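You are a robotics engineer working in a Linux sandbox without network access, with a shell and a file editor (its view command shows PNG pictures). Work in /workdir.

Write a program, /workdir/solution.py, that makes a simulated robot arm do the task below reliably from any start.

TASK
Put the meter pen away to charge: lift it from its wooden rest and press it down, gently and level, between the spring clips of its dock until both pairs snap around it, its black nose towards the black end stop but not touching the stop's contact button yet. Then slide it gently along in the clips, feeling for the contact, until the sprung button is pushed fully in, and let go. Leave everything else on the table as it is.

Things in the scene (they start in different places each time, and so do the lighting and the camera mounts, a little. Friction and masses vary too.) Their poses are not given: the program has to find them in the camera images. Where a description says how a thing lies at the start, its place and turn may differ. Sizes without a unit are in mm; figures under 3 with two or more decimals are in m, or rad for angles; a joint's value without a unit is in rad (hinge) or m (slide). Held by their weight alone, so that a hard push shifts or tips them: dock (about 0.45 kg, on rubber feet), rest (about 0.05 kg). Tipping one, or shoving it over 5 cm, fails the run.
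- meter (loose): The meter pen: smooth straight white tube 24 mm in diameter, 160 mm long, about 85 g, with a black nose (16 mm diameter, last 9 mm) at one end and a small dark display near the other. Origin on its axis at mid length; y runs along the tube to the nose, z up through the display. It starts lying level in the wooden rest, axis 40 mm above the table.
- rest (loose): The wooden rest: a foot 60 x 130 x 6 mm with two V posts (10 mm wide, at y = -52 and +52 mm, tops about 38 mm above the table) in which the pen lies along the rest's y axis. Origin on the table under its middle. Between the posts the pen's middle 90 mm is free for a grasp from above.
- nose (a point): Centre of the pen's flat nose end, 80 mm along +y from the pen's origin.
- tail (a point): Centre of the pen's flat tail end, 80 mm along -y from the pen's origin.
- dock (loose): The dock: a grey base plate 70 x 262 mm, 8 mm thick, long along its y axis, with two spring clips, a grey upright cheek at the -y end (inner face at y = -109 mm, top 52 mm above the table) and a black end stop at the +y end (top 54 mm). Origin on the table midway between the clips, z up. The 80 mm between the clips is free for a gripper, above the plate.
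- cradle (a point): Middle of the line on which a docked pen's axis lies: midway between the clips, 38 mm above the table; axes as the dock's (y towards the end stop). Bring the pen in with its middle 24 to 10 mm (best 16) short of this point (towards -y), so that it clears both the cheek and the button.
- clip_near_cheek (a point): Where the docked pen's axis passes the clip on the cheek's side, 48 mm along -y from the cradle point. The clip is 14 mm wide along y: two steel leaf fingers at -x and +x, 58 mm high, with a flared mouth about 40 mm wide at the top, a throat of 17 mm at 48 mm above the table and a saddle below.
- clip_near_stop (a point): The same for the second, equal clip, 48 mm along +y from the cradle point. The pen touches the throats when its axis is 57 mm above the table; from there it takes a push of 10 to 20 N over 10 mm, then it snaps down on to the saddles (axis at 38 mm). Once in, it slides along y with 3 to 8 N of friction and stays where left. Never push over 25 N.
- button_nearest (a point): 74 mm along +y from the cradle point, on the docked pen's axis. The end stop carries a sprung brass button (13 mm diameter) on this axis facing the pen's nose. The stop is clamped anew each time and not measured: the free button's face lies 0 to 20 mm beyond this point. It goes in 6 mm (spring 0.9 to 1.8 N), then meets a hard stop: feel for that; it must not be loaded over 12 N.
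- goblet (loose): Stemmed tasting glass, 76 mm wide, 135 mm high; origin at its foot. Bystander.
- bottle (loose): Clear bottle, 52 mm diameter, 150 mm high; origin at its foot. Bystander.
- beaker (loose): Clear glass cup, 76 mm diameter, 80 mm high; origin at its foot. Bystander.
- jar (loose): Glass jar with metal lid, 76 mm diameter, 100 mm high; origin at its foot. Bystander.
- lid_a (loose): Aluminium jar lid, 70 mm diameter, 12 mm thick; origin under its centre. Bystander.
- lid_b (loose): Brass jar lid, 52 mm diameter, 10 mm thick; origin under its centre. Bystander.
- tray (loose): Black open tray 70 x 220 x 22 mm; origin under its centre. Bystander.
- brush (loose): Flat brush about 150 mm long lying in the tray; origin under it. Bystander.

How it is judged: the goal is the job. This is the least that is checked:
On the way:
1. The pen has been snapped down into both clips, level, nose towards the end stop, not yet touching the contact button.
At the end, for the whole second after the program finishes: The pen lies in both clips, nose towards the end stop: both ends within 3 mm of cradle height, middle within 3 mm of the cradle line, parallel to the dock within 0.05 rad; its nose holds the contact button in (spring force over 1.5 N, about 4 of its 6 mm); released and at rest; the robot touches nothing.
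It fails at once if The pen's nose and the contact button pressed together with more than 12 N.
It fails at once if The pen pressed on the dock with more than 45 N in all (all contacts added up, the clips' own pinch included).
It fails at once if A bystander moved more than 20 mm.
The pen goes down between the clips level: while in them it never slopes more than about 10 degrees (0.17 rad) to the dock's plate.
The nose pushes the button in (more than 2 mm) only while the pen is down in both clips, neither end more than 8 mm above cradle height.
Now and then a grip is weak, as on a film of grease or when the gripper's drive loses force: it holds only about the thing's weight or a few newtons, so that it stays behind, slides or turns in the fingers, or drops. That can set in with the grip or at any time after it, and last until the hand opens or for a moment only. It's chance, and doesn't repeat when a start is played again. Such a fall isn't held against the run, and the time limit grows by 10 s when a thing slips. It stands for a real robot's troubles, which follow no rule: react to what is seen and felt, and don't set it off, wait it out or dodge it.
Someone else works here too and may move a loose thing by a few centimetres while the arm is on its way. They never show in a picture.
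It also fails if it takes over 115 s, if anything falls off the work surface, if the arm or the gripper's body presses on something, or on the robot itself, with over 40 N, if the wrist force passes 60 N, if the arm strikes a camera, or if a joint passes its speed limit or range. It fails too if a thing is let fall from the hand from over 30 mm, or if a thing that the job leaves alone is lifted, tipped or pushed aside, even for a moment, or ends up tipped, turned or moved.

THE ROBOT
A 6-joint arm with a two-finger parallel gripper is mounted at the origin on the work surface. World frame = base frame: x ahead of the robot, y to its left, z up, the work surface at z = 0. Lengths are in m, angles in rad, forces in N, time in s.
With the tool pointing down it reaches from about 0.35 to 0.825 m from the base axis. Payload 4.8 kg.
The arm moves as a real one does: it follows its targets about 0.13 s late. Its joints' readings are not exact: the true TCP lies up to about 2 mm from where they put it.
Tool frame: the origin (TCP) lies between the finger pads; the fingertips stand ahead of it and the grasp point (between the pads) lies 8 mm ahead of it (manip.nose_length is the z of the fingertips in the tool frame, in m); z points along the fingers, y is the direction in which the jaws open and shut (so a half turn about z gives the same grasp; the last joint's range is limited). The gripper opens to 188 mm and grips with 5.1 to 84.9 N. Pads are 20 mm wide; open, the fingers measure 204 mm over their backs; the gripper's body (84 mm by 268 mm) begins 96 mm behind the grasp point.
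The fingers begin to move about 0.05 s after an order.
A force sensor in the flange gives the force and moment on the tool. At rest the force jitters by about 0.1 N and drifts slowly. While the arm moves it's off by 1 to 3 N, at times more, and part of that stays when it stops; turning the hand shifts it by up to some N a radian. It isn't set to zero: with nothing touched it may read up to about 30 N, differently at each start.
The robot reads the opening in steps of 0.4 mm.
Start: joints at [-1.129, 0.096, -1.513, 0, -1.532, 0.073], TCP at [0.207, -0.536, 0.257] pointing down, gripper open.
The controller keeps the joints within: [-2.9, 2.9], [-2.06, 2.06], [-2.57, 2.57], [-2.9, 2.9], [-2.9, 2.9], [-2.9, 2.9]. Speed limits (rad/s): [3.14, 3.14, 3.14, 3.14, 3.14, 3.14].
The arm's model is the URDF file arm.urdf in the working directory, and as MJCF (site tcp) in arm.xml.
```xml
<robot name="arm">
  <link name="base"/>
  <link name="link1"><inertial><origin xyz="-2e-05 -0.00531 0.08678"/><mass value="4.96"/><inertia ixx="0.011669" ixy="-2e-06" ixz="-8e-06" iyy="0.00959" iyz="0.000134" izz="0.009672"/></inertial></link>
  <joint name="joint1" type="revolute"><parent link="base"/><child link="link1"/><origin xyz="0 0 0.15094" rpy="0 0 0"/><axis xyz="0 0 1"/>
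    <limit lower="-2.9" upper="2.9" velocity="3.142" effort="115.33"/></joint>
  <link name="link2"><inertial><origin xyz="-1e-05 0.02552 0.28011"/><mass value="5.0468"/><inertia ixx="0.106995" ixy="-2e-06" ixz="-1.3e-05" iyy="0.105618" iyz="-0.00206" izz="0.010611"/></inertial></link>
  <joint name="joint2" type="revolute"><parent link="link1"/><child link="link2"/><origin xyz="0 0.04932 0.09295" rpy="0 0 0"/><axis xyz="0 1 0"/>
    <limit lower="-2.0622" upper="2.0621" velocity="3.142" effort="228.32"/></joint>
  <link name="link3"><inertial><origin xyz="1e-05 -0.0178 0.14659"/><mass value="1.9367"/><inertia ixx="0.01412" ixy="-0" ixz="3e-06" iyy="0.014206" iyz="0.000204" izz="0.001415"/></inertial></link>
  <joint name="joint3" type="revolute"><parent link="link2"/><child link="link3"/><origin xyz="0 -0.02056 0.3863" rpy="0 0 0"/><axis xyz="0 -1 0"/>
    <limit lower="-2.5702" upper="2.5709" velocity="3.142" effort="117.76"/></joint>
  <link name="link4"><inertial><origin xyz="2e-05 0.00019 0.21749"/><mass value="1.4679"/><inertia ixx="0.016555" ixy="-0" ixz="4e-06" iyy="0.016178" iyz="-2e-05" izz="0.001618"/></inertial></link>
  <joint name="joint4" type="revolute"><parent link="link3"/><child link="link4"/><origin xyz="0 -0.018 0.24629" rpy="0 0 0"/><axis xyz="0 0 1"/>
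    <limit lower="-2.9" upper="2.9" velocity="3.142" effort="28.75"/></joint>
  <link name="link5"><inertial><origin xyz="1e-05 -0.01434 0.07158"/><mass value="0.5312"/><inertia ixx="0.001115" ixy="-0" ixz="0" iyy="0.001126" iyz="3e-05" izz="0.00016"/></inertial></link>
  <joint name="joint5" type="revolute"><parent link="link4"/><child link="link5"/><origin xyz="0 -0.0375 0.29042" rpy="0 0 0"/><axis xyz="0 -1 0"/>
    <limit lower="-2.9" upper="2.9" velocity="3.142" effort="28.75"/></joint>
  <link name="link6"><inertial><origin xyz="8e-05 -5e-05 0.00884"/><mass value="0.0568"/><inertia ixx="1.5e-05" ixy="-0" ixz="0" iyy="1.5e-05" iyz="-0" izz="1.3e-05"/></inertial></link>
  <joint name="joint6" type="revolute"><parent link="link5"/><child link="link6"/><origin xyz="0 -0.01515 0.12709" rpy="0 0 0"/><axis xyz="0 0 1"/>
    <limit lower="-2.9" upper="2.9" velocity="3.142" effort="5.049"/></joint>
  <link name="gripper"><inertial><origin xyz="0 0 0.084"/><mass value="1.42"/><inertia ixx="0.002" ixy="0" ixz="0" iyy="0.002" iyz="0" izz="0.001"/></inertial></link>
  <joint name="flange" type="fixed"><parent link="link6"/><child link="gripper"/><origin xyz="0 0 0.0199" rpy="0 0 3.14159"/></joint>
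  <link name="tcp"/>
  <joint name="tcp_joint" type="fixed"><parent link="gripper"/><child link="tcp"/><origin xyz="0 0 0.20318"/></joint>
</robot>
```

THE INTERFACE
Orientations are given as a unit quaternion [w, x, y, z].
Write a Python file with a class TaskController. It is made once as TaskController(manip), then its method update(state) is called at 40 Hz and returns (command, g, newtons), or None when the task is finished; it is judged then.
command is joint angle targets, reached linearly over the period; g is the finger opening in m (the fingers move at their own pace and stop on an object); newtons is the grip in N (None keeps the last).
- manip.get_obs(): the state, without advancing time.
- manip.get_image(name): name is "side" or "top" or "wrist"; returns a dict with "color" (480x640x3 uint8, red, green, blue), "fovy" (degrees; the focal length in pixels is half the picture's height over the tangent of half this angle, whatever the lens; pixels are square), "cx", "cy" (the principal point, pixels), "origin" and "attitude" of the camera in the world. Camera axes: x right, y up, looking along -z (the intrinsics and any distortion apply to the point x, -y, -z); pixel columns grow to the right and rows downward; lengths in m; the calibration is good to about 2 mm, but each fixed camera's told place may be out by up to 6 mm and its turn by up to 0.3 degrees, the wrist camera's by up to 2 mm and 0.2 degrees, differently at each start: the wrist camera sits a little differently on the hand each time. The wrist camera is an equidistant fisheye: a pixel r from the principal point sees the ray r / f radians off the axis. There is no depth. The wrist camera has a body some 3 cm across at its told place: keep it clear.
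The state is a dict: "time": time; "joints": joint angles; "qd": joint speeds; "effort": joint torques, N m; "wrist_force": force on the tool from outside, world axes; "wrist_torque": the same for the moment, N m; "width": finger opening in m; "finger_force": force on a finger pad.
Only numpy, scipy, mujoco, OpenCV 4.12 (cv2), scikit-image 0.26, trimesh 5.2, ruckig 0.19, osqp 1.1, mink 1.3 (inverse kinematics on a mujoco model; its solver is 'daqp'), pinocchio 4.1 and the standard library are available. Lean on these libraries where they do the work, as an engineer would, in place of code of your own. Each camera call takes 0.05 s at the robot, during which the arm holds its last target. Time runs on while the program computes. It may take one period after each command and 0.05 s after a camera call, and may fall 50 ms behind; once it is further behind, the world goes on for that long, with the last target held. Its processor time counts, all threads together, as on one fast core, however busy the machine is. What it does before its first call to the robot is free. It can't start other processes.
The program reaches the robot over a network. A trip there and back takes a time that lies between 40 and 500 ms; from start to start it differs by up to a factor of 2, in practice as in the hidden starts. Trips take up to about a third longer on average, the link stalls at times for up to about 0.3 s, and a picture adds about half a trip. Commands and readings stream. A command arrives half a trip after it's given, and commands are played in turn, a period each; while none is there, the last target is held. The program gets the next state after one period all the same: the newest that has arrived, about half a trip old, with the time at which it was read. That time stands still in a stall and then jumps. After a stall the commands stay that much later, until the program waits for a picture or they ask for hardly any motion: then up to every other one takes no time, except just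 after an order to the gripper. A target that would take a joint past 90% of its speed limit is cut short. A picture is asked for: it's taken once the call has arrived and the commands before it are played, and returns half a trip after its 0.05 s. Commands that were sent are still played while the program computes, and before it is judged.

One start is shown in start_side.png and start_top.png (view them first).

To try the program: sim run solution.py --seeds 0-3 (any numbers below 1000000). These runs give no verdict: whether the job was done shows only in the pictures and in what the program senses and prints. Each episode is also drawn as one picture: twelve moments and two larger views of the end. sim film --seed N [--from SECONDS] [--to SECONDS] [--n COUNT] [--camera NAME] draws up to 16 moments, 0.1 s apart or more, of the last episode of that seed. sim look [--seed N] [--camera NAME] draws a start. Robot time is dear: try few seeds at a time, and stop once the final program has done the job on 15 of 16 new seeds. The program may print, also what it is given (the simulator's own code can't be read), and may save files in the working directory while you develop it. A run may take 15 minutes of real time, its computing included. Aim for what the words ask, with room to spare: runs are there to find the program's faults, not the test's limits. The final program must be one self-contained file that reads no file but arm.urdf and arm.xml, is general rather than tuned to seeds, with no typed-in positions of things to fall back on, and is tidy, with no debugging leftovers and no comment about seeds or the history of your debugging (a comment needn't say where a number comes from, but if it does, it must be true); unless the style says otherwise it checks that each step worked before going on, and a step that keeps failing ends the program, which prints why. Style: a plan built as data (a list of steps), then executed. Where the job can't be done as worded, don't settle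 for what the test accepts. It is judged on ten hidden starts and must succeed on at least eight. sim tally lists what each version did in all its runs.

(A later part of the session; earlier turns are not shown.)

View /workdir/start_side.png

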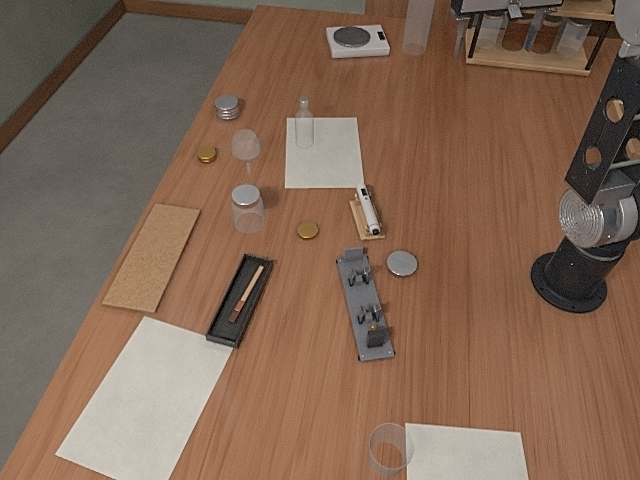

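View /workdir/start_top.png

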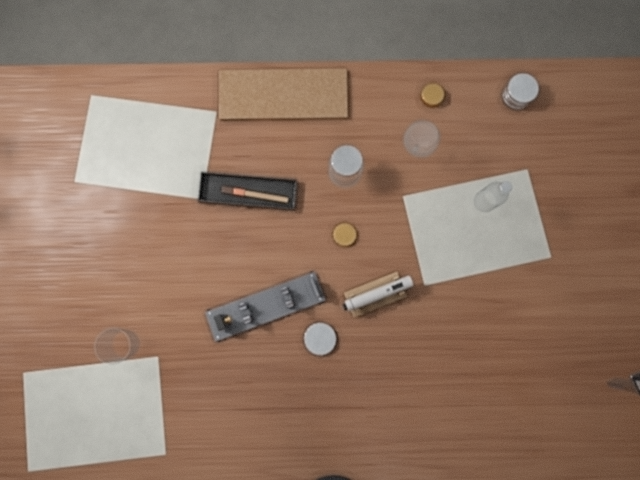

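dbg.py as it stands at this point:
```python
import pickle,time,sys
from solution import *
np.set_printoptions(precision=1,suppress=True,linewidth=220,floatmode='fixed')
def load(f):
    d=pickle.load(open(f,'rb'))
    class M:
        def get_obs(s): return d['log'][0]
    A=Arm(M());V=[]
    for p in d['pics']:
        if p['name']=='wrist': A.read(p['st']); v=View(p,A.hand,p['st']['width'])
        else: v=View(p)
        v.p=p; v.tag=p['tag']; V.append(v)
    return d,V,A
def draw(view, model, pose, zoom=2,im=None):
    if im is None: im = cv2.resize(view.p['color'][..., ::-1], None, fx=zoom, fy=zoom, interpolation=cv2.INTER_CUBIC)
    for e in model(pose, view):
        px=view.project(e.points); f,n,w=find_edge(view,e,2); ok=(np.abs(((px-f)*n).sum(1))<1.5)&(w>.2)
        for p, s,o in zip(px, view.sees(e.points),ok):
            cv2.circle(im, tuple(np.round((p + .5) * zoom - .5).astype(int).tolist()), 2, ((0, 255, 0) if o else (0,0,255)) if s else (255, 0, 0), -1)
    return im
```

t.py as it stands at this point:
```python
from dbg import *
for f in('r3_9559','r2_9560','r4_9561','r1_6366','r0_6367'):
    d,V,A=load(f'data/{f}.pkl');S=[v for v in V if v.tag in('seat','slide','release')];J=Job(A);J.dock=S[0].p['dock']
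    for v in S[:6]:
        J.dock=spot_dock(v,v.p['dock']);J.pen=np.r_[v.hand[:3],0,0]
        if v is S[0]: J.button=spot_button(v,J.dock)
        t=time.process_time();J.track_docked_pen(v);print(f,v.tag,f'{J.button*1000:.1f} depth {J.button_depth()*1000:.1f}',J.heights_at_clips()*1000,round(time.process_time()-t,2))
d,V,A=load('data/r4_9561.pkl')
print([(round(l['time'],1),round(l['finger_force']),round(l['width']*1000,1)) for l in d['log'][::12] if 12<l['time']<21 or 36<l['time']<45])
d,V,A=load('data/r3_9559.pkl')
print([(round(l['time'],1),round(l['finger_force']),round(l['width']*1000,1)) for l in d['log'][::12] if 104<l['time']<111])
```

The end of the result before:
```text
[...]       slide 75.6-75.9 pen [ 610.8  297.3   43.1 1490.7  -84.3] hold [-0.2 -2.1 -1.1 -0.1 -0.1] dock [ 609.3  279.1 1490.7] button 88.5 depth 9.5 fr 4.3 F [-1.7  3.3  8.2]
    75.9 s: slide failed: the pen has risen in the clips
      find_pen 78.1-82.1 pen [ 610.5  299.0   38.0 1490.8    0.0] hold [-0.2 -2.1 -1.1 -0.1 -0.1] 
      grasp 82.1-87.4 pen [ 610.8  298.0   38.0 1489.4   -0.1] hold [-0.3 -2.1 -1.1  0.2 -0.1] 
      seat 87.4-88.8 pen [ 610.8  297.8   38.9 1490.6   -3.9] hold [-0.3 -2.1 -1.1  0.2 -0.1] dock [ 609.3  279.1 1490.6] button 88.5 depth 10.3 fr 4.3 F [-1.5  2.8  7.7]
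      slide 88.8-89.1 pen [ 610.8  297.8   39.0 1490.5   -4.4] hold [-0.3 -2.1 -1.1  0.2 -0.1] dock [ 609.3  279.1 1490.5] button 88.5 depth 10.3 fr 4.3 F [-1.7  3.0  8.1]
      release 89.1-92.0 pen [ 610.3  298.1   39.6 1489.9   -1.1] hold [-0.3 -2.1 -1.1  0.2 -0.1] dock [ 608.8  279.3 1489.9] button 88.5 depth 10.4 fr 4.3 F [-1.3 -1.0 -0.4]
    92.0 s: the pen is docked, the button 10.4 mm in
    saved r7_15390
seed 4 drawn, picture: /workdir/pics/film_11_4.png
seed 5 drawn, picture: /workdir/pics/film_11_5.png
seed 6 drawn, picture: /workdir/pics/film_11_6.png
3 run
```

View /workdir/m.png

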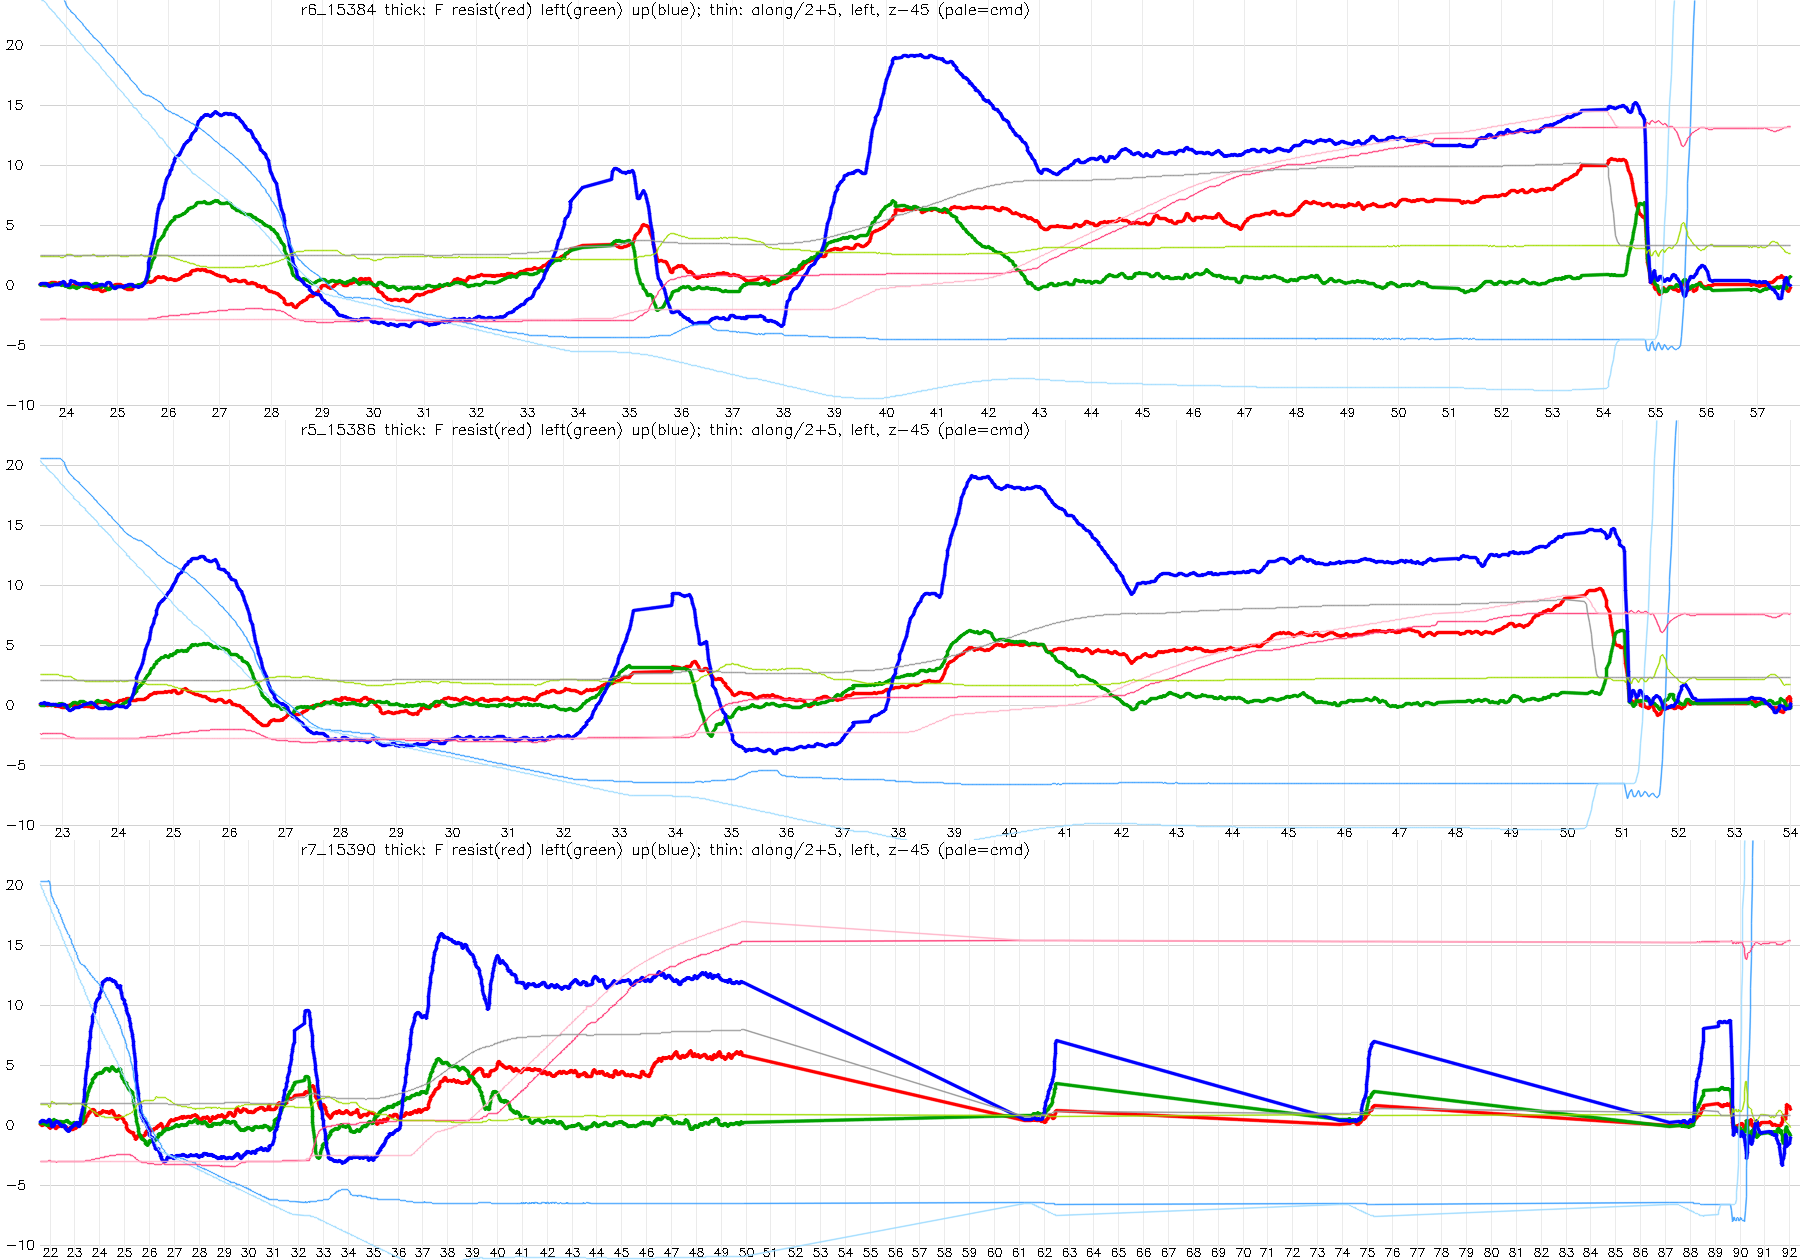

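```bash
cd /workdir; cat > t.py <<'E'
from dbg import *
for f,t0,t1 in(('r6_15384',33.4,44),):
    d,V,A=load(f'data/{f}.pkl');L=d['log'];m=A.kinematics.model;D=mujoco.MjData(m);Q=[];on=0
    for l in L:
        A.aim(l['cmd'])
        if l['tag']=='slide' and not on: on=1;A.take_up_slack(-UP,frame(l['dock'][2])[0]);print(A.wanted_lead*1000)
        Q.append(A.command()[0].copy())
    k0=[k for k,l in enumerate(L) if l['time']>t0][0];q0=L[k0]['joints']
    for k,l in enumerate(L):
        if t0<l['time']<t1 and k%(3 if l['time']<36.5 else 8)==0:
            D.qpos[:]=l['joints'];mujoco.mj_forward(m,D);jp=np.zeros((3,6));mujoco.mj_jacSite(m,D,jp,None,0)
            print(f"{l['time']:.2f} cmd",(Q[k]-q0)[:5]*1000,"q",(l['joints']-q0)[:5]*1000,'eff',(l['effort']-D.qfrc_bias)[:5],'fric',(l['effort']-D.qfrc_bias+jp.T@l['F'])[:5],'F',frame(l['dock'][2])@l['F'])
d,V,A=load('data/r7_15390.pkl');S=[v for v in V if v.tag in('align','seat','slide')];ims=[]
for v in S[:4]:
    dk=spot_dock(v,v.p['dock']);ims.append(draw(v,dock_edges,dk)[:760,480:930])
cv2.imwrite('m.png',np.hstack(ims))
E
python t.py
```

View /workdir/m.png

```text
[ 5.0  0.0  6.0 -0.0 -0.0  0.0]
33.43 cmd [ 0.9  0.6 -1.0  0.1  1.2] q [ 0.0  0.0 -0.0 -0.0  0.0] eff [ 4.5 11.9 -5.1 -1.1  1.7] fric [ 4.2 11.3 -5.6 -1.2  0.9] F [-2.0  1.7  1.8]
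33.52 cmd [ 1.0  0.6 -1.2  0.1  1.3] q [ 0.0  0.0 -0.1 -0.1  0.1] eff [ 4.5 12.3 -5.3 -1.1  1.7] fric [ 4.3 11.4 -5.6 -1.1  0.9] F [-2.1  2.0  2.5]
33.59 cmd [ 1.0  0.6 -1.3  0.1  1.5] q [ 0.1  0.0 -0.1 -0.1  0.2] eff [ 4.5 12.7 -5.6 -1.0  1.8] fric [ 4.3 11.3 -5.5 -1.2  0.9] F [-2.3  2.1  3.4]
33.67 cmd [ 1.1  0.6 -1.5  0.0  1.6] q [ 0.1  0.0 -0.2 -0.2  0.3] eff [ 4.5 13.2 -5.9 -1.0  1.9] fric [ 4.3 11.2 -5.4 -1.2  1.0] F [-2.4  2.2  4.4]
33.73 cmd [ 1.2  0.6 -1.6 -0.0  1.7] q [ 0.1  0.0 -0.2 -0.3  0.3] eff [ 4.5 13.6 -6.1 -1.0  2.0] fric [ 4.3 11.0 -5.2 -1.3  1.0] F [-2.5  2.5  5.4]
33.82 cmd [ 1.3  0.6 -1.8 -0.1  1.8] q [ 0.3  0.0 -0.4 -0.8  0.4] eff [ 4.5 14.0 -6.4 -0.7  2.1] fric [ 4.3 11.1 -5.4 -1.0  1.0] F [-2.9  2.9  6.1]
33.84 cmd [ 1.4  0.5 -2.0 -0.1  1.9] q [ 0.3  0.0 -0.4 -0.9  0.5] eff [ 4.5 14.2 -6.5 -0.6  2.1] fric [ 4.2 10.9 -5.2 -1.0  0.9] F [-3.1  2.9  6.9]
33.84 cmd [ 1.4  0.5 -2.0 -0.1  1.9] q [ 0.3  0.0 -0.4 -0.9  0.5] eff [ 4.5 14.2 -6.5 -0.6  2.1] fric [ 4.2 10.8 -5.1 -1.0  1.0] F [-3.0  2.9  7.0]
33.84 cmd [ 1.4  0.5 -2.0 -0.1  1.9] q [ 0.3  0.0 -0.4 -0.9  0.5] eff [ 4.5 14.2 -6.5 -0.6  2.1] fric [ 4.2 10.8 -5.1 -1.0  1.0] F [-3.0  2.9  7.0]
34.67 cmd [ 3.2  0.7 -0.3 -0.1  1.9] q [ 0.5 -0.1 -0.7 -1.4  0.9] eff [ 4.4 14.3 -7.3 -0.5  2.2] fric [ 4.1  9.5 -5.0 -1.1  1.0] F [-3.5  3.5  9.5]
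34.74 cmd [ 5.0  0.9  1.4 -0.2  1.8] q [ 0.5 -0.1 -0.7 -1.4  0.9] eff [ 4.4 14.4 -7.3 -0.5  2.2] fric [ 4.3  9.4 -4.9 -1.0  1.0] F [-3.3  3.7  9.8]
34.80 cmd [ 6.8  1.2  3.1 -0.3  1.8] q [ 0.5 -0.1 -0.7 -1.4  0.9] eff [ 4.4 14.4 -7.3 -0.5  2.2] fric [ 4.4  9.5 -4.9 -1.0  1.0] F [-3.1  3.8  9.6]
34.89 cmd [ 7.7  1.4  4.8 -0.3  1.7] q [ 0.5 -0.1 -0.7 -1.4  0.9] eff [ 5.1 14.5 -6.9 -0.5  2.3] fric [ 5.0  9.6 -4.6 -1.0  1.1] F [-3.2  3.6  9.5]
34.97 cmd [ 8.0  1.6  5.0 -0.4  1.6] q [ 0.6 -0.1 -0.7 -1.4  0.9] eff [ 4.5 15.1 -4.5 -0.5  2.2] fric [ 4.4 10.3 -2.3 -1.0  1.0] F [-3.4  3.7  9.5]
35.04 cmd [ 8.3  1.8  5.2 -0.4  1.6] q [ 0.6 -0.1 -0.7 -1.4  0.9] eff [ 4.9 15.7 -2.0 -0.5  2.2] fric [ 4.7 10.9  0.3 -1.1  0.9] F [-3.5  3.5  9.6]
35.11 cmd [ 8.6  2.0  5.4 -0.5  1.6] q [ 1.5  0.0 -0.9 -2.9  1.0] eff [ 6.1 16.3  0.5  0.1  2.2] fric [ 5.0 12.0  2.4 -0.8  1.0] F [-4.1  2.2  8.5]
35.19 cmd [ 8.7  2.2  5.5 -0.5  1.6] q [ 2.7  0.4 -0.8 -4.2  1.2] eff [ 6.9 14.7  4.1  0.6  2.0] fric [ 4.9 11.0  5.9 -0.6  1.0] F [-4.5  0.5  7.3]
35.27 cmd [ 8.9  2.5  5.7 -0.6  1.6] q [ 3.4  0.8 -0.4 -4.6  1.4] eff [ 6.9 14.4  3.7  0.6  2.0] fric [ 4.4 10.4  5.8 -0.9  0.9] F [-5.1 -0.2  7.9]
35.34 cmd [ 9.0  2.8  6.0 -0.6  1.6] q [ 3.7  1.1  0.0 -4.6  1.4] eff [ 7.4 14.3  4.0  0.8  2.0] fric [ 4.7 10.8  5.9 -0.8  1.0] F [-4.9 -0.8  6.9]
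35.41 cmd [ 9.0  2.9  6.0 -0.6  1.7] q [ 4.7  1.7  0.7 -4.3  2.6] eff [ 6.6 13.1  4.6  1.2  1.5] fric [ 4.3 10.4  5.8 -0.0  0.5] F [-4.4 -0.7  5.2]
35.49 cmd [ 9.0  3.0  6.0 -0.6  1.8] q [ 6.0  2.5  1.7 -4.1  3.8] eff [ 6.4 11.7  5.4  1.7  0.9] fric [ 4.4 10.4  6.0  0.7  0.5] F [-2.8 -1.7  2.4]
35.57 cmd [ 8.9  3.2  6.0 -0.6  2.0] q [ 7.2  3.0  2.4 -3.0  3.7] eff [ 6.2 11.3  6.0  1.5  0.7] fric [ 4.4 11.0  6.2  0.8  0.5] F [-2.0 -2.0  0.6]
35.65 cmd [ 8.9  3.4  6.1 -0.7  2.1] q [ 8.2  3.4  3.2 -1.6  3.6] eff [ 5.8 10.8  6.8  1.3  0.5] fric [ 4.2 11.0  6.4  0.7  0.2] F [-2.0 -1.7 -0.2]
35.72 cmd [ 8.8  3.5  6.1 -0.7  2.3] q [ 8.9  3.6  3.7 -0.7  3.6] eff [ 5.6 10.3  7.3  1.2  0.2] fric [ 4.1 11.0  6.4  0.7 -0.2] F [-1.9 -1.3 -1.0]
35.80 cmd [ 8.8  3.6  6.1 -0.7  2.4] q [9.5 3.7 4.1 0.1 3.6] eff [5.0 9.8 7.8 0.9 0.1] fric [ 4.0 11.1  6.5  0.7 -0.2] F [-1.2 -1.0 -2.0]
35.86 cmd [ 8.8  3.8  6.0 -0.7  2.6] q [9.5 3.7 4.3 0.2 3.5] eff [ 5.4  9.7  8.1  0.9 -0.1] fric [ 4.5 11.3  6.5  0.8 -0.5] F [-1.4 -0.5 -2.2]
35.94 cmd [ 8.8  3.9  6.0 -0.7  2.7] q [9.6 3.7 4.7 0.2 3.5] eff [ 4.9  9.6  8.3  0.8 -0.2] fric [ 3.9 11.2  6.5  0.7 -0.7] F [-1.6 -0.4 -2.1]
36.01 cmd [ 8.7  4.0  6.0 -0.8  2.8] q [9.6 3.8 5.0 0.3 3.5] eff [ 4.5  9.6  8.4  0.7 -0.3] fric [ 3.7 11.3  6.5  0.7 -0.9] F [-1.7 -0.2 -2.4]
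36.08 cmd [ 8.7  4.0  5.9 -0.8  3.0] q [9.6 3.8 5.3 0.3 3.5] eff [ 4.1  9.7  8.4  0.5 -0.4] fric [ 3.4 11.5  6.4  0.6 -0.9] F [-1.4 -0.1 -2.7]
36.17 cmd [ 8.7  4.1  5.9 -0.8  3.1] q [9.6 3.8 5.5 0.3 3.5] eff [ 3.7  9.9  8.4  0.4 -0.6] fric [ 3.0 11.8  6.4  0.5 -1.0] F [-1.2 -0.2 -2.9]
36.23 cmd [ 8.7  4.2  5.8 -0.8  3.3] q [9.6 3.8 5.7 0.3 3.3] eff [ 3.3 10.1  8.3  0.3 -0.4] fric [ 2.7 12.1  6.3  0.4 -0.8] F [-0.9 -0.4 -3.1]
36.33 cmd [ 8.7  4.3  5.8 -0.9  3.4] q [9.6 3.8 5.8 0.3 3.1] eff [ 2.8 10.5  8.4  0.1 -0.4] fric [ 2.4 12.5  6.5  0.3 -0.7] F [-0.6 -0.2 -3.2]
36.40 cmd [ 8.7  4.4  5.7 -0.9  3.5] q [9.6 3.8 5.8 0.3 3.1] eff [ 2.4 11.0  8.4 -0.0 -0.4] fric [ 1.9 13.0  6.4  0.1 -0.7] F [-0.7 -0.2 -3.1]
36.47 cmd [ 8.7  4.5  5.7 -0.9  3.7] q [9.6 3.8 5.8 0.3 3.1] eff [ 2.0 11.4  8.3 -0.2 -0.4] fric [ 1.5 13.4  6.4 -0.0 -0.7] F [-0.8 -0.2 -3.1]
36.66 cmd [ 8.7  4.8  5.6 -1.0  4.1] q [9.6 4.5 5.9 0.3 3.2] eff [ 0.8  9.6  8.2 -0.5 -0.3] fric [ 0.3 11.4  6.4 -0.4 -0.6] F [-0.9 -0.3 -2.7]
36.88 cmd [ 8.6  5.1  5.5 -1.0  4.4] q [9.6 4.7 5.9 0.3 3.2] eff [-0.5  9.6  7.7 -1.0  0.1] fric [-1.1 11.5  5.9 -0.9 -0.3] F [-1.0 -0.4 -2.8]
37.07 cmd [ 8.6  5.4  5.4 -1.1  4.8] q [9.6 4.9 5.9 0.3 3.2] eff [-1.6  9.7  7.1 -1.4  0.5] fric [-2.2 11.4  5.5 -1.4  0.2] F [-0.9 -0.5 -2.6]
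37.24 cmd [ 8.6  5.6  5.2 -1.2  5.2] q [ 9.7  5.1  5.9 -0.2  3.2] eff [-2.8  9.7  6.4 -1.4  0.9] fric [-3.0 11.5  4.7 -1.2  0.6] F [-0.5  0.0 -2.8]
37.27 cmd [ 8.6  5.7  5.2 -1.2  5.3] q [ 9.7  5.1  5.9 -0.3  3.2] eff [-3.0  9.7  6.4 -1.4  1.0] fric [-3.1 11.4  4.7 -1.1  0.7] F [-0.4  0.2 -2.6]
37.67 cmd [ 8.6  5.9  5.0 -1.3  5.7] q [ 9.2  5.4  5.9 -1.1  4.7] eff [-4.0 10.1  4.7 -1.3  1.2] fric [-4.2 12.0  2.8 -1.0  0.9] F [-0.5  0.2 -2.9]
37.87 cmd [ 8.6  6.2  4.8 -1.3  6.1] q [ 8.8  5.5  5.9 -1.0  5.3] eff [-4.5 11.3  3.5 -1.4  1.2] fric [-4.5 13.3  1.6 -1.1  0.9] F [-0.3  0.3 -3.1]
38.05 cmd [ 8.7  6.3  4.6 -1.4  6.4] q [ 8.7  5.9  6.0 -1.1  5.5] eff [-4.5 10.5  2.2 -1.5  1.4] fric [-4.4 11.8  0.6 -1.2  1.0] F [-0.6  0.9 -1.8]
38.27 cmd [ 8.8  6.5  4.3 -1.5  6.8] q [ 9.0  6.1  6.1 -1.7  5.3] eff [-4.5 11.0  0.2 -1.4  1.7] fric [-4.5 11.4 -0.9 -1.2  1.1] F [-1.2  1.4 -0.1]
38.47 cmd [ 8.9  6.5  4.0 -1.6  7.2] q [ 9.0  6.1  6.1 -1.8  5.6] eff [-4.6 11.5 -2.1 -1.3  1.9] fric [-4.7 11.3 -3.1 -1.2  1.0] F [-2.0  2.1  1.2]
38.66 cmd [ 9.1  6.5  3.6 -1.7  7.6] q [ 8.9  6.2  6.1 -1.8  6.0] eff [-4.5 11.9 -4.7 -1.2  2.2] fric [-4.5 11.2 -5.5 -1.1  1.1] F [-2.3  2.6  2.3]
38.86 cmd [ 9.4  6.4  3.1 -1.9  7.9] q [ 9.0  6.1  5.7 -2.1  6.8] eff [-4.3 12.8 -6.0 -1.0  2.1] fric [-4.3 10.5 -5.7 -1.1  0.9] F [-2.8  3.5  5.2]
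39.05 cmd [10.0  6.7  3.1 -2.0  8.0] q [ 9.3  5.9  5.2 -2.9  7.3] eff [-4.1 13.5 -7.0 -0.8  2.2] fric [-4.0  9.3 -5.3 -1.2  1.0] F [-3.1  3.8  8.3]
39.27 cmd [11.2  7.7  4.1 -2.2  7.7] q [ 9.6  5.8  4.9 -3.5  7.4] eff [-3.5 13.2 -7.3 -0.5  2.2] fric [-3.4  8.4 -5.1 -1.0  1.1] F [-3.1  4.0  9.4]
39.46 cmd [12.5  8.8  5.2 -2.4  7.4] q [ 9.7  5.8  4.9 -3.7  7.4] eff [-1.6 15.8 -6.3 -0.6  2.2] fric [-1.5 10.9 -4.2 -1.1  0.9] F [-3.4  4.1  9.6]
39.67 cmd [13.7  9.8  6.2 -2.6  7.1] q [10.0  6.1  5.0 -4.5  7.2] eff [ 0.5 16.7 -4.5 -0.3  2.1] fric [ 0.6 11.1 -1.9 -0.9  0.7] F [-3.7  4.6 11.1]
39.88 cmd [15.0 10.5  7.1 -2.8  6.7] q [10.4  6.6  5.2 -5.5  7.0] eff [ 2.5 18.2 -2.8 -0.1  2.0] fric [ 2.7 10.7  0.9 -0.9  0.3] F [-4.6  5.9 14.6]
40.07 cmd [15.6 10.3  7.0 -2.9  6.4] q [10.8  7.0  5.4 -6.4  6.9] eff [ 4.6 19.5 -1.1  0.1  1.8] fric [ 4.8 10.3  3.6 -0.9 -0.1] F [-5.3  6.8 17.8]
40.19 cmd [16.2  9.9  6.9 -2.9  6.0] q [11.2  7.2  5.5 -7.3  6.8] eff [ 4.5 19.9 -0.3  0.3  1.8] fric [ 4.2 10.0  4.8 -0.9 -0.4] F [-6.3  6.6 19.0]
40.48 cmd [16.7  9.5  6.8 -2.9  5.6] q [11.4  7.3  5.5 -7.7  6.8] eff [ 4.5 19.1 -0.4  0.4  1.6] fric [ 4.1  9.1  4.8 -0.9 -0.5] F [-6.3  6.5 19.2]
40.67 cmd [17.3  9.1  6.6 -3.0  5.2] q [11.4  7.3  5.5 -7.7  6.8] eff [ 4.5 17.3 -0.8  0.3  1.4] fric [ 4.0  7.3  4.5 -1.0 -0.6] F [-6.4  6.3 19.2]
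40.87 cmd [17.9  8.6  6.5 -3.0  4.8] q [11.4  7.3  5.5 -7.7  6.8] eff [ 4.5 15.9 -1.0  0.4  1.3] fric [ 4.1  5.9  4.2 -1.0 -0.8] F [-6.3  6.4 19.2]
41.08 cmd [18.5  8.2  6.4 -3.1  4.4] q [11.4  7.3  5.5 -7.8  6.8] eff [ 4.5 14.5 -1.2  0.3  1.1] fric [ 4.1  4.7  3.9 -1.0 -1.0] F [-6.2  6.2 18.9]
41.27 cmd [19.2  7.8  6.2 -3.1  4.0] q [11.6  7.3  5.4 -8.2  6.8] eff [ 4.8 13.1 -1.4  0.5  0.9] fric [ 4.1  3.3  3.6 -0.9 -1.2] F [-6.5  5.9 18.7]
41.47 cmd [19.8  7.4  6.1 -3.2  3.6] q [11.9  7.4  5.4 -8.7  6.6] eff [ 5.3 11.8 -1.7  0.6  0.9] fric [ 4.3  2.6  3.1 -0.9 -1.1] F [-6.4  5.0 17.6]
41.66 cmd [20.3  7.1  6.0 -3.2  3.3] q [12.1  7.4  5.4 -9.2  6.5] eff [ 5.7 10.6 -1.9  0.8  0.8] fric [ 4.2  1.8  2.7 -0.9 -1.1] F [-6.5  4.2 16.8]
41.88 cmd [20.8  6.9  6.0 -3.3  3.0] q [ 12.5   7.5   5.3 -10.1   6.4] eff [ 5.9  9.3 -2.2  0.8  0.7] fric [ 4.2  1.0  2.3 -0.9 -1.0] F [-6.4  3.3 15.7]
42.07 cmd [21.5  7.1  6.3 -3.3  2.7] q [ 12.9   7.5   5.3 -10.8   6.2] eff [ 6.1  8.5 -2.3  0.8  0.7] fric [ 4.3  0.7  1.8 -0.9 -1.1] F [-6.5  3.1 15.0]
42.27 cmd [22.3  7.7  7.1 -3.4  2.3] q [ 13.3   7.6   5.2 -11.5   6.1] eff [ 6.3  8.4 -2.1  0.8  0.6] fric [ 4.3  1.1  1.7 -0.9 -1.1] F [-6.5  2.6 14.0]
42.47 cmd [23.4  8.8  8.4 -3.6  1.9] q [ 13.8   7.6   5.2 -12.1   6.3] eff [ 6.4  9.6 -1.2  0.8  0.5] fric [ 4.4  2.8  2.4 -0.9 -1.1] F [-6.0  2.0 13.0]
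42.67 cmd [24.4 10.0  9.9 -3.7  1.4] q [ 14.5   7.7   5.1 -13.0   6.4] eff [ 6.7 12.3  0.6  0.8  0.3] fric [ 4.4  6.0  4.1 -1.0 -1.0] F [-5.8  1.0 12.0]
42.86 cmd [25.3 11.4 11.5 -3.8  1.1] q [ 15.3   7.8   5.0 -13.9   6.5] eff [ 6.8 15.9  2.7  0.7  0.2] fric [ 4.2 10.2  5.9 -1.1 -1.0] F [-5.5  0.1 10.6]
43.07 cmd [26.2 12.9 13.1 -3.9  0.8] q [ 16.5   8.7   6.1 -14.0   6.6] eff [ 6.5 15.7  2.8  0.6 -0.0] fric [ 4.3 10.5  5.9 -1.0 -1.0] F [-4.8 -0.1  9.7]
43.27 cmd [27.1 14.4 14.6 -4.1  0.5] q [ 17.5  10.2   7.7 -14.1   6.3] eff [ 6.6 15.7  2.6  0.6 -0.0] fric [ 4.3 10.8  5.5 -1.0 -1.0] F [-4.9  0.0  9.3]
43.48 cmd [28.0 15.9 16.2 -4.2  0.2] q [ 18.4  11.7   9.5 -14.1   5.8] eff [ 6.6 15.9  2.6  0.5  0.0] fric [ 4.4 10.7  5.6 -1.1 -1.0] F [-4.9  0.2  9.8]
43.67 cmd [28.9 17.3 17.8 -4.3 -0.1] q [ 19.3  13.0  11.0 -14.5   5.3] eff [ 6.5 16.0  2.6  0.7  0.1] fric [ 4.3 10.5  5.8 -1.0 -1.0] F [-5.1  0.4 10.3]
43.87 cmd [29.8 18.8 19.3 -4.4 -0.5] q [ 20.1  14.4  12.6 -14.8   4.8] eff [ 6.6 16.2  2.5  0.7  0.2] fric [ 4.3 10.7  5.7 -0.9 -1.0] F [-5.2  0.3 10.3]
```

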